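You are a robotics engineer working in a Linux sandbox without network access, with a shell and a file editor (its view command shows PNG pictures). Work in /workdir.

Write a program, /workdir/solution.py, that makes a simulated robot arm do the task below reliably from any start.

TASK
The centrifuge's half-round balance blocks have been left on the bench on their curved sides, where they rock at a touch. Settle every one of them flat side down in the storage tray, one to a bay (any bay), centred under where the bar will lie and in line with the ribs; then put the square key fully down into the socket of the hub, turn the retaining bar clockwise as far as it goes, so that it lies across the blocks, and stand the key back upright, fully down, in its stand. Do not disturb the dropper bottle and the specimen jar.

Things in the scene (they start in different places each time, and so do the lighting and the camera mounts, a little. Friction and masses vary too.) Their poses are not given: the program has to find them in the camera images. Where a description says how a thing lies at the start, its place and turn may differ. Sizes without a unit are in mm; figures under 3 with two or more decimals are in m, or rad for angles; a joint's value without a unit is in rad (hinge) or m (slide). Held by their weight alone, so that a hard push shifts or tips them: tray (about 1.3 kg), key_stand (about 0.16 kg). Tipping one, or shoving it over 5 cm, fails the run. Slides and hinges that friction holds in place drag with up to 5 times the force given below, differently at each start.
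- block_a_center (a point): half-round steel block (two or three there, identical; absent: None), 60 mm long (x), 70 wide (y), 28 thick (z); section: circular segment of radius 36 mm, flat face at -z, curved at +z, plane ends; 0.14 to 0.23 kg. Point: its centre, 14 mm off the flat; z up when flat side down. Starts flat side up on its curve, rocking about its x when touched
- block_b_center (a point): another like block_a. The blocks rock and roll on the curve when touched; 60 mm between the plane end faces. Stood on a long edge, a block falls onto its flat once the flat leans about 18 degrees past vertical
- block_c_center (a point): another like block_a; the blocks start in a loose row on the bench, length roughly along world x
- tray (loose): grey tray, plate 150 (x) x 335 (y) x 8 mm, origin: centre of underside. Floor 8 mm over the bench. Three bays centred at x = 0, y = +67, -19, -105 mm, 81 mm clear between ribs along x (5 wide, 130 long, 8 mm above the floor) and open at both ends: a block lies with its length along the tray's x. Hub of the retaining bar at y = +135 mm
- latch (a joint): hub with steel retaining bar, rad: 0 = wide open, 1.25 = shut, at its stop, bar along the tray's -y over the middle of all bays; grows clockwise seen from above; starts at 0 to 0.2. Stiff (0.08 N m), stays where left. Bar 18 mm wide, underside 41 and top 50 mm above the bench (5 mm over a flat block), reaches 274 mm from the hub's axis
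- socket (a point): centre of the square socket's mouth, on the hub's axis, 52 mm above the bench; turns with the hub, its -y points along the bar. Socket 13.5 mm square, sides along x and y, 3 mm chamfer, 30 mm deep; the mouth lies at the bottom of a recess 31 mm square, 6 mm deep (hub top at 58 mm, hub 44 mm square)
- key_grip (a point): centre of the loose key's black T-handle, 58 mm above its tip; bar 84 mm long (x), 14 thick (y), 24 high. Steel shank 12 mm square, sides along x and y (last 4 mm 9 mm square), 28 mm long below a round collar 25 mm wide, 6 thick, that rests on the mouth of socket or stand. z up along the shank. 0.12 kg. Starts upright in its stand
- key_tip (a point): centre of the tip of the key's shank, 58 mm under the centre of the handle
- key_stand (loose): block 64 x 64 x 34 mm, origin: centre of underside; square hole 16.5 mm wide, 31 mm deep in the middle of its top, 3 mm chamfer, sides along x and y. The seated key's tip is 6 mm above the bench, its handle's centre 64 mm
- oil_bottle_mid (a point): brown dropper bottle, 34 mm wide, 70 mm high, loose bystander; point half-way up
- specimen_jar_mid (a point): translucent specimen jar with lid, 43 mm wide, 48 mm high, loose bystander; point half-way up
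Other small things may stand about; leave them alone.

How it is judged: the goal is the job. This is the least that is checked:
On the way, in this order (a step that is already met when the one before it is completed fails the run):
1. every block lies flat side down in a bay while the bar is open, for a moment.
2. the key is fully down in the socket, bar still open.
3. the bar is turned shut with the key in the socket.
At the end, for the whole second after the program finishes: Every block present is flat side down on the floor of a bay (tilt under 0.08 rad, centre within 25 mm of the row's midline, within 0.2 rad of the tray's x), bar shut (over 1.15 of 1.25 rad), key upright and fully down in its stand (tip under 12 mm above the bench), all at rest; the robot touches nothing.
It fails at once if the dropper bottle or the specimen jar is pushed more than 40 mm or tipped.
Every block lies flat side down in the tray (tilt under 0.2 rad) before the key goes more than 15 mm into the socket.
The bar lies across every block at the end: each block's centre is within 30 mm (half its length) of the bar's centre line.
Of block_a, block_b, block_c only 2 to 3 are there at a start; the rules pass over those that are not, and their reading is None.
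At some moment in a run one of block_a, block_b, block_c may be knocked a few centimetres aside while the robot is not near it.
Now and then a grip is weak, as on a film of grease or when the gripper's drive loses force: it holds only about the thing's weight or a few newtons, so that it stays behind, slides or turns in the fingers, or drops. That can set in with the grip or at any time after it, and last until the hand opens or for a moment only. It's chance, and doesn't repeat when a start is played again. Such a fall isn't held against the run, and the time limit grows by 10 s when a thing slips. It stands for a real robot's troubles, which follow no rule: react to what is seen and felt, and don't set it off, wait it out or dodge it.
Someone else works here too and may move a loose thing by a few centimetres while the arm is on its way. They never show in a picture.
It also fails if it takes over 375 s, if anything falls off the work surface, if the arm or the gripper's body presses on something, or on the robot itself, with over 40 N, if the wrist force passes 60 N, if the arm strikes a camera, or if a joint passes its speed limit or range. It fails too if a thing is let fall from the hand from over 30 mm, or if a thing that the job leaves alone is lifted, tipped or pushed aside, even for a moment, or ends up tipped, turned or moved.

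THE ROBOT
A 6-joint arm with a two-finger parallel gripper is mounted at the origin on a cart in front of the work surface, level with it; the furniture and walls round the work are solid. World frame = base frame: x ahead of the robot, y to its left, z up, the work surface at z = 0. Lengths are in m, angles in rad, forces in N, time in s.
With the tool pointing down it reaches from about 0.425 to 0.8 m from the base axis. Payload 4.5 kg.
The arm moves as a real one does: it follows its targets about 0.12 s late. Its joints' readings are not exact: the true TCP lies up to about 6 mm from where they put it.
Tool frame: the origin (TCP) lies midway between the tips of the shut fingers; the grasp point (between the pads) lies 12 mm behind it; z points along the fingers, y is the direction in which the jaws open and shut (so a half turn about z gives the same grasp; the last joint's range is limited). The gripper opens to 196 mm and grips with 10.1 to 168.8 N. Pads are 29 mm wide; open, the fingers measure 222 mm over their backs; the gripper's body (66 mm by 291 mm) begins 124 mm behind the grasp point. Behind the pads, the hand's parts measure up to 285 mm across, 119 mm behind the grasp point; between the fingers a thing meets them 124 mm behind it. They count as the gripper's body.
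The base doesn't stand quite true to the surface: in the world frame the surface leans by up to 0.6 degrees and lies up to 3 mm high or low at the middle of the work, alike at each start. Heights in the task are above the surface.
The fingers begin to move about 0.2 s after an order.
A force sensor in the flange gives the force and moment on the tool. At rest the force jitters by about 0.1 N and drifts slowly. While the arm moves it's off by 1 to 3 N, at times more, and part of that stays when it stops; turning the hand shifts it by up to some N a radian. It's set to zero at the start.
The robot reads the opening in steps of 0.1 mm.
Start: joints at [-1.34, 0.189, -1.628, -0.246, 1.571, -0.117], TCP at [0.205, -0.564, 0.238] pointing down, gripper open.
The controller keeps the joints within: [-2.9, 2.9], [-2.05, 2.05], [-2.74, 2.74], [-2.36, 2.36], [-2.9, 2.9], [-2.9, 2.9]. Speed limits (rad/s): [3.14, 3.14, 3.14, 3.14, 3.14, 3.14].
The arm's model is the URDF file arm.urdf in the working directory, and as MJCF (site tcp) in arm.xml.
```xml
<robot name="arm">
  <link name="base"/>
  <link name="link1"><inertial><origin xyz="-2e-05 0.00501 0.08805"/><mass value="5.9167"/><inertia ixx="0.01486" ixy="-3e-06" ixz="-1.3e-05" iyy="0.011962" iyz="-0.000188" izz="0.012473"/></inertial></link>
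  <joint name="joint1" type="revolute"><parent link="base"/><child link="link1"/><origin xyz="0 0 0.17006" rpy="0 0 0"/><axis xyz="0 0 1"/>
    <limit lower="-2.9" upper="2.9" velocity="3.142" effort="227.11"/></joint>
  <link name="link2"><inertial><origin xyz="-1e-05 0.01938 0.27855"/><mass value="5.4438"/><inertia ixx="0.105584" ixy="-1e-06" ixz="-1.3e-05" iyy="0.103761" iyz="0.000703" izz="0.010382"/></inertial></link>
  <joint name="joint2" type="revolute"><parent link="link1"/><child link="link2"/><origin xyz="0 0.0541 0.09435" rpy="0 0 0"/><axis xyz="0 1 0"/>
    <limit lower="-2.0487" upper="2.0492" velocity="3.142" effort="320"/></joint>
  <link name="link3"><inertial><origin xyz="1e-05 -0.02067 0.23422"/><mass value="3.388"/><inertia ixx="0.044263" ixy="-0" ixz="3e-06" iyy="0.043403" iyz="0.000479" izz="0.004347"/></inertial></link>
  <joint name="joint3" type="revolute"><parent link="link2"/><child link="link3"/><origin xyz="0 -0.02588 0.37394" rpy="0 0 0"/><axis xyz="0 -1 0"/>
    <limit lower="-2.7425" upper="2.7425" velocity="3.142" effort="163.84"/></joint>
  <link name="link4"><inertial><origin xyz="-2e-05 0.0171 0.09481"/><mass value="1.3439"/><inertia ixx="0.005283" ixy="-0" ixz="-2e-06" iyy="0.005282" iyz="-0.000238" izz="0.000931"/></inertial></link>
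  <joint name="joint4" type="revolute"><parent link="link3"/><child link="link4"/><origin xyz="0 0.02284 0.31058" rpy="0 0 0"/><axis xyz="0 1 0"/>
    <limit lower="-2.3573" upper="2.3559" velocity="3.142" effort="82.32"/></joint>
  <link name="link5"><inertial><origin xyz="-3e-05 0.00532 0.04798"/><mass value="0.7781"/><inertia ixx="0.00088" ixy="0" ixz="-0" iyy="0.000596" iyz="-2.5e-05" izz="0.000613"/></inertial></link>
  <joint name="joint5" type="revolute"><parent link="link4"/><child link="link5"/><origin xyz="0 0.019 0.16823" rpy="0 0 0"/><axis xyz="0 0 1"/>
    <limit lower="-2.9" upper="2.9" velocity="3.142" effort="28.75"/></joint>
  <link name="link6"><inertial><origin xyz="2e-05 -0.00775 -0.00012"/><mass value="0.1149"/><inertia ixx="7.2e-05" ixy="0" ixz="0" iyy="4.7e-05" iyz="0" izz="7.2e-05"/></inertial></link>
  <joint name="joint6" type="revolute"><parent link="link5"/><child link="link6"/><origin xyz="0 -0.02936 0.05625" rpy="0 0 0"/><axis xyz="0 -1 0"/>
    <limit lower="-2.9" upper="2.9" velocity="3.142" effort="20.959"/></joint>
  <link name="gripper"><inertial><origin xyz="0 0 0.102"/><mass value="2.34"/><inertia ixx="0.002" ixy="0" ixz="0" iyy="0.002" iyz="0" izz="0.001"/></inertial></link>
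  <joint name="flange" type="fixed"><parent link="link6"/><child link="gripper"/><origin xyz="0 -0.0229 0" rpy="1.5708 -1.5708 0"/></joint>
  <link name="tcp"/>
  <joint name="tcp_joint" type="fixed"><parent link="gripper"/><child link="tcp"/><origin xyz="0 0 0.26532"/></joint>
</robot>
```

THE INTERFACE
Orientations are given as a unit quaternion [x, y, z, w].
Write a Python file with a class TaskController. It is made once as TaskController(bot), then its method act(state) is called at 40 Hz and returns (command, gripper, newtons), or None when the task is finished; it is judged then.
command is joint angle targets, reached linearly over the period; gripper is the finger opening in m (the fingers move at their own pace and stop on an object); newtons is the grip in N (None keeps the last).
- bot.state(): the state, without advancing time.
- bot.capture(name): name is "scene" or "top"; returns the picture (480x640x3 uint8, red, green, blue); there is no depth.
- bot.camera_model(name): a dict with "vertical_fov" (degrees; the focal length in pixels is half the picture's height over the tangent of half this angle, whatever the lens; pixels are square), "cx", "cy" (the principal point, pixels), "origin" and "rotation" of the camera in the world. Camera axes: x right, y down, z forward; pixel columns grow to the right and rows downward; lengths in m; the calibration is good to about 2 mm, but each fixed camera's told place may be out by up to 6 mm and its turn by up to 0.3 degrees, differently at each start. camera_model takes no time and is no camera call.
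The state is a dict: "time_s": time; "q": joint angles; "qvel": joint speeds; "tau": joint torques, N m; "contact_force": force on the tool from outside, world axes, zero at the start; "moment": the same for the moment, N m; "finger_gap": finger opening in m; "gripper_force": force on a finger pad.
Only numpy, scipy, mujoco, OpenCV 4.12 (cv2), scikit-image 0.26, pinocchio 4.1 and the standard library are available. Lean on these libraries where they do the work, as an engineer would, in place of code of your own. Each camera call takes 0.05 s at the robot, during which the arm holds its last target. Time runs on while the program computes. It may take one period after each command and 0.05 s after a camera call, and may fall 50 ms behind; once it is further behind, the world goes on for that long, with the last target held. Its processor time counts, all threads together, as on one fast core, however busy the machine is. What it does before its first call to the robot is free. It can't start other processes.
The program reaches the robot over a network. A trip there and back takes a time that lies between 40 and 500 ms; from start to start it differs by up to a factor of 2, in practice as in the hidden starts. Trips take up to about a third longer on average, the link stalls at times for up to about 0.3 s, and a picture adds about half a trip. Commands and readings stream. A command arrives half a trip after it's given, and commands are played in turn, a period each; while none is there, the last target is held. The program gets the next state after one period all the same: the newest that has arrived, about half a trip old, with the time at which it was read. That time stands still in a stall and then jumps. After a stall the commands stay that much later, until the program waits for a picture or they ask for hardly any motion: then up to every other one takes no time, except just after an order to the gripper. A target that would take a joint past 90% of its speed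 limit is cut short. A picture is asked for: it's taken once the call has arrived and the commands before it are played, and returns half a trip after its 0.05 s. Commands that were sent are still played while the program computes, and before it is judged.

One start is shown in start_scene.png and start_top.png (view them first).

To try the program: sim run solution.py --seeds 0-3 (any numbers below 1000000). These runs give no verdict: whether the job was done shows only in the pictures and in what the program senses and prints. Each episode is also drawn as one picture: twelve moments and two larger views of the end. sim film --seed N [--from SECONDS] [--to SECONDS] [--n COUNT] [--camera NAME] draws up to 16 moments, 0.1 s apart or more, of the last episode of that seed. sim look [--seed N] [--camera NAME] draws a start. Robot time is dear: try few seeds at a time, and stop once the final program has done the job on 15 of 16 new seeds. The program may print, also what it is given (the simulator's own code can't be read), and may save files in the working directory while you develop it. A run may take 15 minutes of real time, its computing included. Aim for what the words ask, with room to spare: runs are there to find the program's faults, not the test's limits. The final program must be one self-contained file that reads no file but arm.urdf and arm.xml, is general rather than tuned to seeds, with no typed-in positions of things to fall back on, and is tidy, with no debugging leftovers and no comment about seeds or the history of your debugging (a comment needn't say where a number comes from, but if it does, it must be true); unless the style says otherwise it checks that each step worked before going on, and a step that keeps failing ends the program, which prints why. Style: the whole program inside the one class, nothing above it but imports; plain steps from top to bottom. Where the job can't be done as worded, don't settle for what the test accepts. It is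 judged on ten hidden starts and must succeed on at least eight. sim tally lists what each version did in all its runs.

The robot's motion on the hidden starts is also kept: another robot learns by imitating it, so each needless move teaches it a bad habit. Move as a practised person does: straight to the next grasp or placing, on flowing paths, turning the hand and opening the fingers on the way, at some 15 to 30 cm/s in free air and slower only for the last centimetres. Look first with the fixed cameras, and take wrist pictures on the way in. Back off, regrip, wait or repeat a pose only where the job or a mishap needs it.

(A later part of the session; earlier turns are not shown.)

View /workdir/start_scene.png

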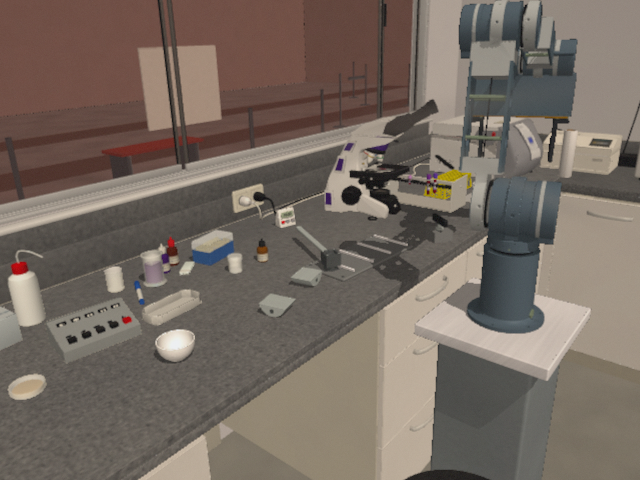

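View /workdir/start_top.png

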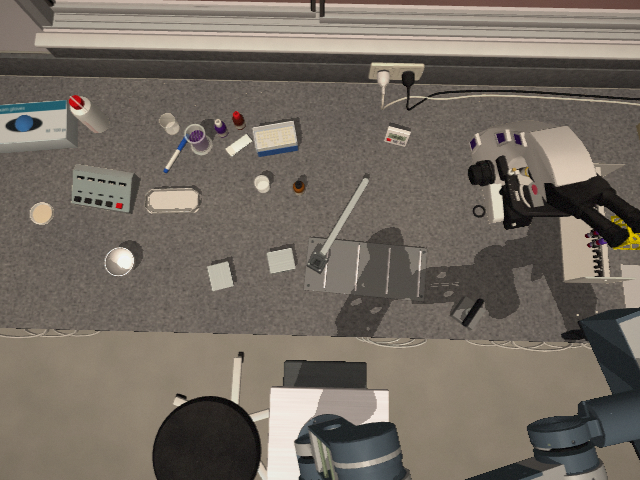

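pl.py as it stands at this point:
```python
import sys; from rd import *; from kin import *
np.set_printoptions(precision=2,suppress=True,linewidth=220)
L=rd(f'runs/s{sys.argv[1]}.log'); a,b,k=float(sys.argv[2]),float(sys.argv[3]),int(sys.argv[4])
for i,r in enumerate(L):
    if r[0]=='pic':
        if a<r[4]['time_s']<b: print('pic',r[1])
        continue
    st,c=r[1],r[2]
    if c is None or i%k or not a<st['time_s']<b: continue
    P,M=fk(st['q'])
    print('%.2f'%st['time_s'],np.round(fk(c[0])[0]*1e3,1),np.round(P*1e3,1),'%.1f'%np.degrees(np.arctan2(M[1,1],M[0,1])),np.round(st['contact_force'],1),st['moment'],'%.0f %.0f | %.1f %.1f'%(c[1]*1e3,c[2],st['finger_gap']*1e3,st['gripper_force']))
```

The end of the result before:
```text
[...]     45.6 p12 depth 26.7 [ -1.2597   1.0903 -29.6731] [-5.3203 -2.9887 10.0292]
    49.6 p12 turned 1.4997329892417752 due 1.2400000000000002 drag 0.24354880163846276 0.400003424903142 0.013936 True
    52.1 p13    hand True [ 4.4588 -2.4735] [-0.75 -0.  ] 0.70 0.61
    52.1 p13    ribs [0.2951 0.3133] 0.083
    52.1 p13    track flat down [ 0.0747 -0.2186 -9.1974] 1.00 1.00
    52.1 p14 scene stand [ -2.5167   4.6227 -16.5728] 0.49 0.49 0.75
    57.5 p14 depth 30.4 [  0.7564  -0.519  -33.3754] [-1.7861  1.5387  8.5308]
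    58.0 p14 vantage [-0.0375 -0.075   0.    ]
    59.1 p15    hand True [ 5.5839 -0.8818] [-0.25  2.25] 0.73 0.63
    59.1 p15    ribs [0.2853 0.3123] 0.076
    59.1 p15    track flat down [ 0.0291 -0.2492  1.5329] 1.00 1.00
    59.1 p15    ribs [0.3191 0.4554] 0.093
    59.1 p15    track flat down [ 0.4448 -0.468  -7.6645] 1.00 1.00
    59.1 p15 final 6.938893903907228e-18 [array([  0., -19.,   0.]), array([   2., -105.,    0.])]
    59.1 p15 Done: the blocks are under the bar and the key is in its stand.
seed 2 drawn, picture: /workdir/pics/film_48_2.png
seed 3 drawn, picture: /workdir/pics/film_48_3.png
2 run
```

View /workdir/pics/film_48_3.png

```bash
cd /workdir; python3 pl.py 2 51 55 5; python3 pl.py 3 44.5 58.5 6
```

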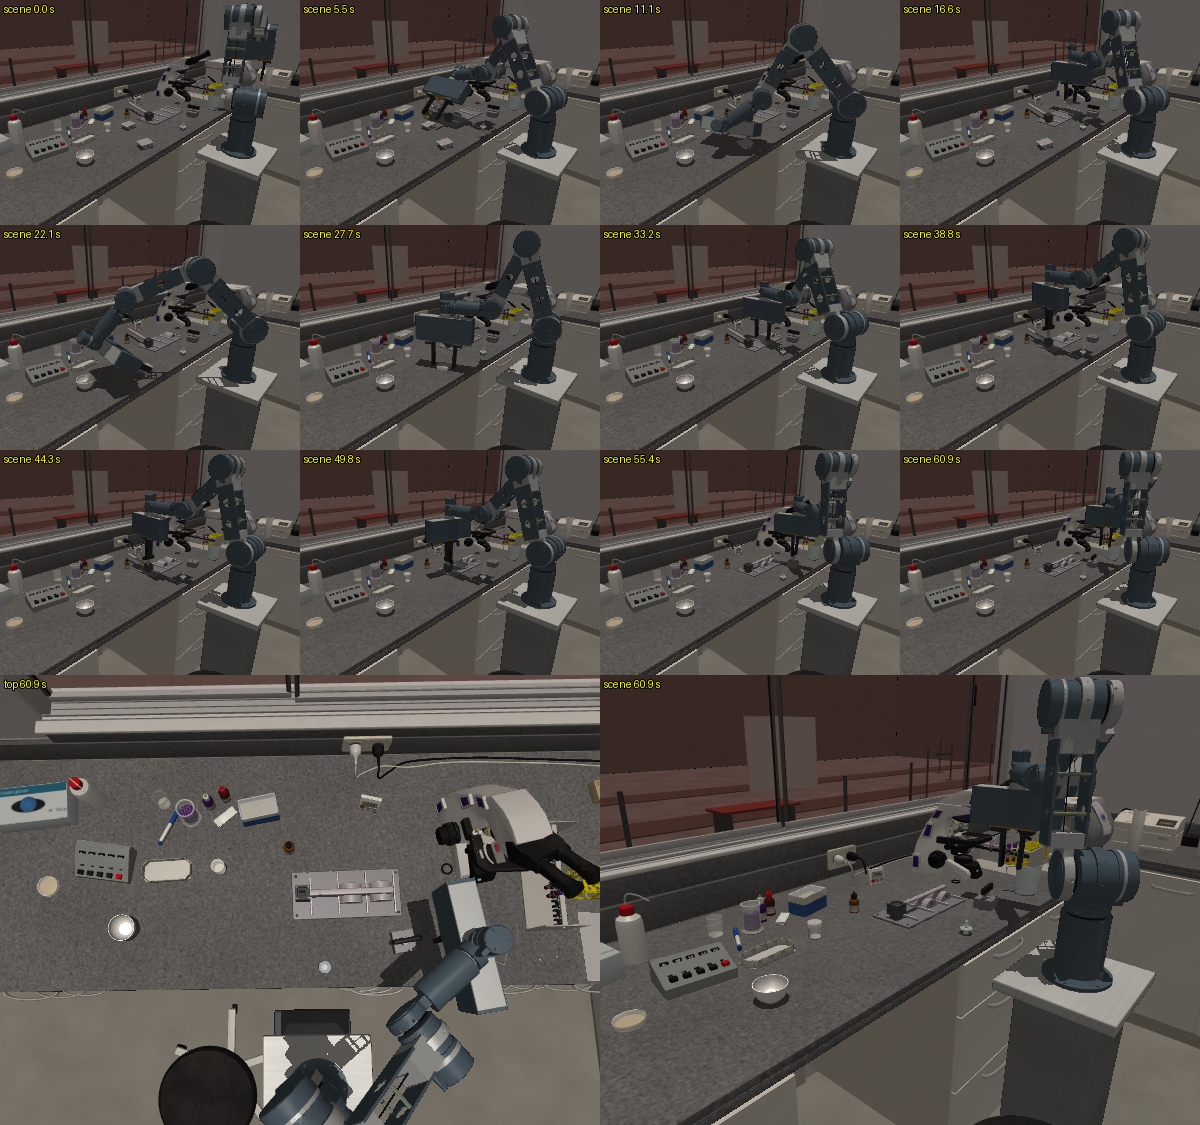

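```text
51.09 [ 559.  -171.2  100.5] [ 556.3 -168.9  100.6] -124.8 [-0.2  2.8  3.5] [ 0.29  0.2  -0.  ] 2 30 | 13.8 30.0
51.17 [ 559.7 -170.8  100.2] [ 556.2 -169.7  100.1] -124.8 [ 0.8  1.2 -1.6] [-0.12 -0.12 -0.01] 2 30 | 13.8 30.0
51.33 [ 556.2 -169.9   99.9] [ 557.1 -170.6   99.9] -124.8 [-0.1  1.4 -1.2] [-0.03  0.01 -0.02] 2 30 | 13.8 30.0
51.48 [ 556.2 -169.9   99.3] [ 557.8 -171.    99.7] -124.8 [-3.4  3.7  0. ] [ 0.77  1.2  -0.01] 2 30 | 13.8 30.0
51.57 [ 556.1 -169.8   98.7] [ 558.4 -171.1   99.7] -124.8 [-2.6  2.8 -0.8] [ 0.45  1.   -0.02] 2 30 | 13.8 30.0
51.71 [ 556.1 -169.8   98. ] [ 557.1 -170.6   99.6] -124.9 [-0.1  0.9 -0.8] [-0.    0.03 -0.  ] 2 30 | 13.8 30.0
51.85 [ 556.1 -169.8   97.4] [ 556.6 -170.3   99.4] -124.9 [ 1.1  0.7 -1.2] [-0.12 -0.3  -0.01] 2 30 | 13.8 30.0
51.97 [ 556.1 -169.8   96.8] [ 556.5 -170.3   99.2] -124.8 [ 1.4  0.4 -0.6] [-0.29 -0.47 -0.03] 2 30 | 13.8 30.0
52.10 [ 556.1 -169.8   96.2] [ 556.5 -170.2   99.1] -124.8 [ 1.9 -0.2 -0.6] [-0.39 -0.48 -0.01] 2 30 | 13.8 30.0
52.22 [ 556.1 -169.8   95. ] [ 556.5 -170.1   98.7] -124.8 [ 1.8  0.2 -0.4] [-0.41 -0.55 -0.01] 2 30 | 13.8 30.0
52.33 [ 556.1 -169.8   92.7] [ 556.5 -170.1   97.9] -124.8 [ 2.8 -0.5 -0.7] [-0.55 -0.75 -0.02] 2 30 | 13.8 30.0
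52.46 [ 556.2 -169.8   90.3] [ 556.4 -170.1   97.1] -124.8 [ 3.3 -1.1 -1. ] [-0.68 -0.94 -0.02] 2 10 | 13.8 30.0
52.60 [ 556.2 -169.9   87.8] [ 556.4 -170.1   96. ] -124.8 [ 3.  -1.3  0.4] [-0.79 -1.07 -0.02] 2 10 | 13.8 30.0
52.73 [ 556.3 -169.9   85.3] [ 556.2 -170.    93.9] -124.8 [ 1.9 -0.8  0.2] [-0.45 -0.6  -0.02] 2 10 | 13.9 10.4
52.84 [ 556.3 -169.9   82.8] [ 556.1 -169.9   91.5] -124.8 [ 2.4 -1.1 -0.1] [-0.56 -0.83 -0.03] 2 10 | 13.9 10.1
52.97 [ 556.3 -169.9   80.6] [ 556.1 -169.9   89. ] -124.8 [ 2.7 -0.8 -0.2] [-0.53 -0.77 -0.02] 2 10 | 13.9 10.1
53.08 [ 556.3 -170.    78.9] [ 556.1 -169.9   86.6] -124.8 [ 2.9 -0.4 -0.7] [-0.48 -0.71 -0.02] 2 10 | 13.9 10.1
53.23 [ 556.4 -170.    77.4] [ 556.1 -169.9   83.7] -124.8 [ 2.  -0.1 -0.5] [-0.39 -0.64 -0.02] 2 10 | 13.9 10.1
53.35 [ 556.4 -170.    75.9] [ 556.1 -169.9   81.4] -124.8 [ 1.7 -0.  -0.3] [-0.35 -0.59 -0.02] 2 10 | 13.9 10.1
53.48 [ 556.4 -170.    74.4] [ 556.2 -169.9   79.5] -124.8 [ 1.5 -0.  -1.2] [-0.25 -0.49 -0.03] 2 10 | 13.9 10.1
53.59 [ 556.4 -170.    72.9] [ 556.2 -169.9   78. ] -124.8 [ 1.1  0.2 -0.5] [-0.24 -0.39 -0.01] 2 10 | 13.9 10.1
53.71 [ 556.4 -170.    71.7] [ 556.6 -170.    77.2] -124.8 [-1.1  1.8  7.4] [ 0.14  0.47 -0.02] 2 25 | 13.9 10.1
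53.83 [ 556.4 -170.    73.2] [ 557.7 -170.5   77. ] -124.8 [-5.5  3.7 17.5] [ 0.6   1.55 -0.02] 2 25 | 13.9 10.1
53.97 [ 556.4 -170.    75.7] [ 558.5 -170.8   76.5] -124.8 [-6.2  1.4 21.4] [ 0.01  1.76 -0.03] 2 25 | 13.9 10.1
54.08 [ 556.4 -170.    77.1] [ 559.  -171.1   76. ] -124.8 [-16.2   7.   37.2] [ 1.66  4.69 -0.05] 2 25 | 13.9 25.0
54.21 [ 559.  -171.1   76.3] [ 559.  -171.1   76. ] -124.8 [-16.4   6.6  37.7] [ 1.59  4.79 -0.06] 2 25 | 13.9 25.0
54.35 [ 559.1 -171.1   79.9] [ 558.2 -170.7   76.2] -124.8 [ 1.9 -0.6  9.4] [-0.39 -0.72 -0.01] 2 25 | 13.9 25.0
54.48 [ 559.2 -171.2   90. ] [ 556.9 -170.2   76.3] -124.8 [ 3.2 -1.5  1.8] [-0.86 -1.06 -0.03] 2 25 | 13.9 25.0
54.60 [ 559.  -171.5  104.5] [ 558.2 -170.7   76.3] -124.8 [-4.4  2.9  5.5] [ 0.65  1.44 -0.  ] 2 25 | 13.9 25.0
54.70 [ 554.7 -176.4  119.6] [ 558.  -170.6   76.3] -124.8 [-0.4  1.1 -1.2] [ 0.13  0.18 -0.02] 2 25 | 13.9 25.0
54.84 [ 541.5 -191.4  133.2] [ 557.9 -170.6   82.9] -124.8 [-0.1  0.6 -2.2] [-0.01  0.03 -0.01] 2 25 | 13.9 25.0
54.98 [ 521.2 -214.   144. ] [ 558.4 -170.8   96.9] -124.8 [-0.5  0.7 -2.2] [ 0.13  0.19 -0.02] 2 25 | 13.9 25.0
44.55 [566.   32.3  87.8] [566.1  32.2  95.4] -16.8 [-3.9 -3.7 -0.5] [-0.81  0.3  -0.  ] 2 10 | 13.8 29.9
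44.74 [566.   32.3  84.8] [566.1  32.2  92. ] -16.8 [-3.1 -3.5 -0.5] [-0.62  0.23  0.01] 2 10 | 13.9 10.1
44.89 [566.   32.3  81.8] [566.   32.2  89. ] -16.8 [-3.1 -3.7 -0.7] [-0.63  0.22 -0.  ] 2 10 | 13.9 10.1
45.02 [566.   32.2  79.6] [566.   32.2  86.5] -16.8 [-3.6 -3.1 -0.3] [-0.67  0.23  0.01] 2 10 | 13.9 10.1
45.17 [566.   32.2  77.8] [566.   32.2  83.6] -16.8 [-3.1 -3.7 -0.7] [-0.72  0.26 -0.01] 2 10 | 13.9 10.1
45.32 [566.   32.2  75.9] [566.   32.2  81. ] -16.8 [-2.7 -3.8 -0.5] [-0.7   0.26 -0.01] 2 10 | 13.9 10.1
45.48 [566.   32.2  74.1] [566.   32.2  78.8] -16.8 [-3.4 -3.4 -0.5] [-0.75  0.27  0.  ] 2 10 | 13.9 10.1
45.63 [566.   32.1  72.3] [566.4  32.2  77.4] -16.8 [-6.9 -4.7  7.5] [-0.96  1.34  0.01] 2 10 | 13.9 10.1
45.79 [566.   32.1  73.8] [567.8  32.2  77.2] -16.8 [-12.6  -2.3  21.4] [-0.23  3.05 -0.02] 2 25 | 14.1 10.3
45.92 [566.   32.1  76.7] [568.2  32.6  76.2] -16.8 [-17.4  -1.   30.6] [ 0.13  4.16 -0.03] 2 25 | 13.9 25.2
46.09 [566.   32.1  77.3] [568.9  32.5  76.2] -16.8 [-15.4  -0.7  27.9] [ 0.18  3.67 -0.07] 2 25 | 13.9 25.2
46.23 [566.   32.1  77.3] [567.8  32.6  76.3] -16.8 [-0.7 -1.5  6.7] [-0.01 -0.51  0.01] 2 25 | 13.9 24.9
46.38 [566.   32.1  77.3] [566.3  32.7  76.5] -16.8 [ 0.8 -1.6 -0.6] [-0.25 -1.04 -0.  ] 2 25 | 13.9 24.9
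46.53 [566.   32.1  77.3] [565.7  32.7  76.5] -18.6 [ 0.7 -2.5 -2.2] [-0.46 -0.95  0.01] 2 25 | 13.9 24.9
46.64 [566.   32.1  77.3] [565.7  32.5  76.6] -22.1 [-0.  -3.3 -1.5] [-0.58 -0.99  0.03] 2 25 | 13.9 24.9
46.83 [566.   32.1  77.3] [565.8  32.5  76.7] -31.3 [-0.1 -2.7 -0.9] [-0.59 -0.76  0.22] 2 25 | 13.9 24.9
46.98 [566.   32.1  77.3] [565.7  32.5  76.7] -39.0 [-1.8 -2.5  0.5] [-0.55 -0.31  0.19] 2 25 | 13.9 24.9
47.13 [566.   32.1  77.3] [565.7  32.5  76.7] -46.8 [-1.8 -2.7 -0.1] [-0.52 -0.12  0.18] 2 25 | 13.9 24.9
47.27 [566.   32.1  77.3] [565.6  32.5  76.6] -54.1 [-2.2 -1.2  1.5] [-0.45  0.2   0.18] 2 25 | 13.9 24.9
47.43 [566.   32.1  77.3] [565.6  32.5  76.6] -62.2 [-4.2 -0.1  1.4] [-0.31  0.52  0.19] 2 25 | 13.9 24.9
47.57 [566.   32.1  77.3] [565.6  32.6  76.6] -69.1 [-4.7 -1.5  1.4] [-0.13  0.78  0.17] 2 25 | 13.9 24.9
47.72 [566.   32.1  77.3] [565.5  32.6  76.6] -76.9 [-4.3  1.6  4.1] [0.1  1.02 0.17] 2 25 | 13.9 24.9
47.88 [566.   32.1  77.3] [565.5  32.6  76.6] -84.1 [-5.4  0.9  3.3] [0.23 1.22 0.16] 2 25 | 13.9 25.0
48.03 [566.   32.1  77.3] [565.5  32.6  76.6] -88.0 [-5.7  0.9  3.8] [0.26 1.27 0.15] 2 25 | 13.9 24.9
48.17 [566.   32.1  77.3] [565.5  32.6  76.6] -90.0 [-4.6  1.4  2. ] [0.31 0.9  0.14] 2 25 | 13.9 24.9
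48.33 [566.   32.1  77.3] [565.4  32.6  76.6] -91.4 [-3.7  1.9 -0.7] [0.37 0.74 0.14] 2 25 | 13.9 24.9
48.49 [566.   32.1  77.3] [565.4  32.6  76.7] -92.9 [-3.2  2.1 -2.8] [0.42 0.64 0.14] 2 25 | 13.9 24.9
48.63 [566.   32.1  77.3] [565.4  32.6  76.7] -94.1 [-3.   1.6 -4.6] [0.43 0.42 0.15] 2 25 | 13.9 24.9
48.77 [566.   32.1  77.3] [565.4  32.6  76.7] -95.3 [-2.1  1.8 -6.6] [0.43 0.21 0.15] 2 25 | 13.9 24.9
48.90 [566.   32.1  77.3] [565.4  32.6  76.7] -96.4 [-1.5  2.5 -7.7] [0.54 0.04 0.14] 2 25 | 13.9 24.9
49.07 [566.   32.1  77.3] [565.5  32.5  76.9] -97.8 [-1.2  2.2 -8.7] [ 0.65 -0.03  0.15] 2 25 | 13.9 24.9
49.24 [566.   32.1  77.3] [565.7  32.4  77.1] -99.3 [-0.8  2.5 -8. ] [ 0.76 -0.03  0.13] 2 25 | 13.9 24.9
49.37 [566.   32.1  77.3] [565.8  32.4  77.2] -100.4 [-1.3  3.2 -8.2] [ 0.82 -0.07  0.13] 2 25 | 13.9 24.9
49.54 [566.   32.1  77.3] [565.9  32.3  77.3] -101.9 [-0.5  3.3 -8. ] [ 0.83 -0.24  0.27] 2 25 | 13.9 25.0
49.67 [566.   32.1  77.3] [566.   32.2  77.3] -103.0 [-0.5  2.5 -9.3] [ 0.75 -0.38  0.37] 2 30 | 13.9 24.9
49.79 [566.   32.1  77.3] [566.   32.1  77.4] -104.0 [ 0.3  2.7 -9.3] [ 0.68 -0.47  0.43] 2 30 | 13.9 25.0
49.96 [566.   32.1  78.4] [566.   32.   77.4] -105.5 [ 0.6  1.9 -9.9] [ 0.57 -0.56  0.51] 2 30 | 13.9 30.0
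50.10 [566.1  32.1  86.6] [566.1  31.9  77.5] -101.5 [-1.6  1.5 -6.4] [0.46 0.   0.13] 2 30 | 13.9 29.9
50.27 [566.1  32.  102.8] [566.5  31.7  78.1] -96.6 [-4.7  1.4 -2. ] [0.41 0.98 0.02] 2 30 | 13.9 29.9
50.44 [563.   25.6 120. ] [566.5  31.7  82.3] -96.0 [-3.   0.7 -2.8] [ 0.16  0.37 -0.  ] 2 30 | 13.8 29.9
50.58 [551.3   1.4 131.2] [566.6  31.7  93.6] -95.9 [-2.6  0.8 -2.7] [0.02 0.33 0.01] 2 30 | 13.8 29.9
50.74 [533.8 -33.7 135.2] [566.1  29.3 112. ] -96.5 [-1.1  1.6 -1.8] [ 0.19 -0.06  0.01] 2 30 | 13.8 29.9
50.88 [515.7 -69.9 136.2] [560.8  17.1 125.9] -99.5 [-1.   2.1 -0.8] [ 0.26 -0.09  0.02] 2 30 | 13.8 29.9
51.02 [ 497.5 -106.1  136. ] [547.2 -11.8 134.8] -106.7 [-0.6  1.6 -0.9] [ 0.11 -0.02  0.01] 2 30 | 13.8 29.9
51.18 [ 479.4 -142.2  134.5] [528.3 -49.2 137.6] -116.1 [-2.1  0.7 -1.3] [0.   0.01 0.01] 2 30 | 13.8 29.9
51.33 [ 461.4 -178.2  131.5] [509.7 -85.3 137.8] -125.3 [-1.1 -0.4 -0.6] [ 0.01  0.02 -0.01] 2 30 | 13.8 29.9
51.48 [ 443.4 -214.   126.4] [ 491.6 -121.6  137.1] -134.5 [ 0.7  1.  -2.6] [ 0.01  0.01 -0.01] 2 30 | 13.8 29.9
51.60 [ 427.  -246.4  116.5] [ 477.5 -149.7  135.6] -141.6 [-1.4  1.8 -0.6] [0.   0.01 0.01] 2 30 | 13.8 29.9
51.78 [ 417.8 -263.8  106.3] [ 455.4 -193.8  131.4] -152.8 [ 1.2  0.1 -1.5] [0.02 0.03 0.  ] 2 30 | 13.8 29.9
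51.89 [ 416.2 -266.7  103.4] [ 442.9 -219.6  127.7] -159.2 [-0.4 -0.6  0.3] [-0.06  0.02  0.01] 2 30 | 13.8 29.9
52.08 [ 416.2 -266.7  103.3] [ 424.1 -255.6  114.7] -168.4 [-2.3 -2.2 -2.1] [-0.24  0.13 -0.  ] 2 30 | 13.8 29.9
pic top
pic scene
52.90 [ 416.3 -266.7  101.5] [ 416.3 -266.7  103.4] -171.7 [ 0.4 -0.4 -0.8] [-0.01 -0.   -0.01] 2 30 | 13.8 29.9
53.08 [ 416.4 -266.6   93. ] [ 416.2 -266.7  103.3] -171.7 [ 0.  -0.4 -1. ] [ 0.01 -0.    0.01] 2 30 | 13.8 29.9
53.23 [ 416.4 -266.5   90.3] [ 416.4 -266.9  102.5] -171.7 [ 0.2 -0.   0.2] [-0.02  0.01  0.01] 2 30 | 13.8 29.9
53.39 [ 416.4 -266.5   90.3] [ 416.3 -266.8   97. ] -171.7 [ 1.  -0.7 -0.5] [ 0. -0. -0.] 2 30 | 13.8 29.9
53.52 [ 416.4 -266.5   89.7] [ 416.1 -266.6   91.4] -171.7 [ 0.5 -0.7 -2.2] [-0.    0.01  0.  ] 2 30 | 13.8 29.9
53.69 [ 416.4 -266.5   89. ] [ 416.2 -266.7   90.3] -171.7 [-0.  -0.5 -1.5] [-0.02  0.    0.  ] 2 30 | 13.8 29.9
53.83 [ 416.4 -266.5   88.2] [ 416.3 -266.8   90.2] -171.7 [ 0.1 -0.4 -1.4] [-0.  0.  0.] 2 30 | 13.8 29.9
53.99 [ 416.4 -266.5   87.5] [ 416.4 -266.7   89.5] -171.7 [ 0.  -0.2 -0.8] [-0.03 -0.    0.  ] 2 30 | 13.8 29.9
54.13 [ 416.4 -266.5   86.7] [ 416.4 -266.6   88.7] -171.7 [-0.  -0.3 -0.6] [-0.    0.01 -0.  ] 2 30 | 13.8 29.9
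54.28 [ 416.4 -266.5   86. ] [ 416.4 -266.5   88. ] -171.7 [ 0.5 -0.6 -0.5] [ 0.   -0.    0.01] 2 30 | 13.8 29.9
54.44 [ 416.4 -266.5   85.2] [ 416.4 -266.5   87.2] -171.7 [ 0.4 -0.5 -1. ] [-0.01 -0.01  0.01] 2 30 | 13.8 29.9
54.58 [ 416.4 -266.5   84.5] [ 416.4 -266.5   86.5] -171.7 [ 0.4 -0.5 -0.8] [-0.01 -0.   -0.01] 2 30 | 13.8 29.9
54.71 [ 416.4 -266.5   83.7] [ 416.4 -266.5   85.9] -171.7 [ 0.5 -0.2 -1. ] [ 0.   -0.    0.01] 2 30 | 13.8 29.9
54.89 [ 416.4 -266.5   83. ] [ 416.4 -266.5   84.9] -171.7 [-0.1 -0.3 -0.7] [-0.01 -0.01 -0.01] 2 30 | 13.8 29.9
55.05 [ 416.4 -266.5   82.2] [ 416.4 -266.5   84.1] -171.7 [ 0.2 -0.5 -0.8] [-0.01  0.01  0.01] 2 30 | 13.8 29.9
55.17 [ 416.4 -266.5   81.5] [ 416.4 -266.5   83.5] -171.7 [ 0.5  0.  -1.2] [-0.   -0.    0.01] 2 30 | 13.8 29.9
55.34 [ 416.4 -266.5   80.7] [ 416.4 -266.5   82.7] -171.7 [ 0.6 -0.3 -0.7] [-0.    0.01  0.01] 2 30 | 13.8 29.9
55.48 [ 416.4 -266.5   80. ] [ 416.4 -266.5   82. ] -171.7 [-0.3 -0.5 -1.4] [ 0.    0.01 -0.  ] 2 30 | 13.8 29.9
55.64 [ 416.4 -266.5   79.2] [ 416.4 -266.5   81.2] -171.7 [-0.  -0.5 -0.8] [ 0.   -0.01  0.  ] 2 30 | 13.8 29.9
55.80 [ 416.4 -266.5   77. ] [ 416.4 -266.5   80.4] -171.7 [ 0.2 -0.7 -0.9] [-0.02  0.   -0.  ] 2 30 | 13.8 29.9
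55.91 [ 416.4 -266.5   74.1] [ 416.4 -266.5   79.8] -171.7 [ 0.3  0.1 -0.6] [0.01 0.01 0.  ] 2 10 | 13.8 29.9
56.05 [ 416.4 -266.5   71.1] [ 416.5 -266.6   78.9] -171.7 [ 0.  -0.6 -0.6] [-0.01  0.01  0.01] 2 10 | 13.8 29.9
56.23 [ 416.4 -266.5   68.1] [ 416.4 -266.5   76. ] -171.7 [ 0.7 -0.6 -1.2] [ 0.01 -0.01  0.01] 2 10 | 13.9 10.1
56.39 [ 416.4 -266.5   65.1] [ 416.4 -266.5   72.8] -171.7 [ 0.7 -0.2 -0.6] [-0.   -0.01 -0.02] 2 10 | 13.9 10.1
56.55 [ 416.4 -266.5   62.9] [ 416.4 -266.5   69.7] -171.7 [-0.6  0.3 -1.1] [-0.    0.01 -0.01] 2 10 | 13.9 10.1
56.69 [ 416.4 -266.5   61.1] [ 416.4 -266.5   66.9] -171.7 [ 0.5 -0.7 -0.8] [ 0.01 -0.    0.01] 2 10 | 13.9 10.1
56.81 [ 416.4 -266.5   59.3] [ 416.4 -266.5   64.7] -171.7 [ 0.4 -0.8 -1.1] [-0.01 -0.01 -0.  ] 2 10 | 13.9 10.1
56.99 [ 416.4 -266.5   57.5] [ 416.4 -266.5   62.1] -171.7 [-0.1 -0.5 -0.4] [-0.01  0.   -0.  ] 2 10 | 13.9 10.1
57.13 [ 416.4 -266.5   55.7] [ 416.5 -266.5   60.4] -171.7 [ 0.5 -0.4 -1.3] [-0.01 -0.   -0.01] 2 10 | 13.9 10.1
57.30 [ 416.4 -266.5   53.9] [ 416.4 -266.5   58.4] -171.7 [ 0.6  0.1 -1.2] [-0.01  0.    0.01] 2 10 | 13.9 10.1
57.43 [ 416.4 -266.5   52.1] [ 416.6 -266.6   57. ] -171.7 [-0.7  1.3  5.4] [ 0.37  0.29 -0.01] 2 10 | 13.9 10.1
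57.58 [ 416.4 -266.5   51.8] [ 417.9 -267.6   56.8] -171.7 [-5.4  4.3 19.8] [ 1.13  1.66 -0.02] 50 10 | 13.9 10.1
57.73 [ 416.4 -266.5   51.8] [ 418.2 -268.2   55.6] -171.7 [-6.1  1.9 21.1] [ 0.62  1.87 -0.03] 50 10 | 13.9 10.1
57.89 [ 416.4 -266.5   51.8] [ 418.2 -268.5   54.5] -171.7 [-5.8  1.5 21. ] [ 0.38  1.82 -0.03] 50 10 | 13.9 10.1
58.04 [ 416.4 -266.5   51.9] [ 416.9 -267.1   52.4] -171.7 [ 0.7 -0.3 -1.1] [ 0.02  0.03 -0.01] 50 10 | 27.7 0.0
58.18 [ 416.5 -266.6   58.6] [ 416.6 -266.7   51.9] -171.7 [-0.  -0.3  0.2] [-0.01  0.   -0.01] 50 10 | 48.2 0.0
58.33 [ 416.4 -266.8   76. ] [ 416.5 -266.6   51.8] -171.7 [ 0.3 -0.6  0.3] [-0.01  0.01 -0.01] 50 10 | 50.0 0.0
58.48 [ 411.6 -276.9   99.5] [ 415.4 -265.6   52. ] -171.7 [ 0.3 -0.3 -2.5] [0.02 0.02 0.01] 50 10 | 50.0 0.0
```

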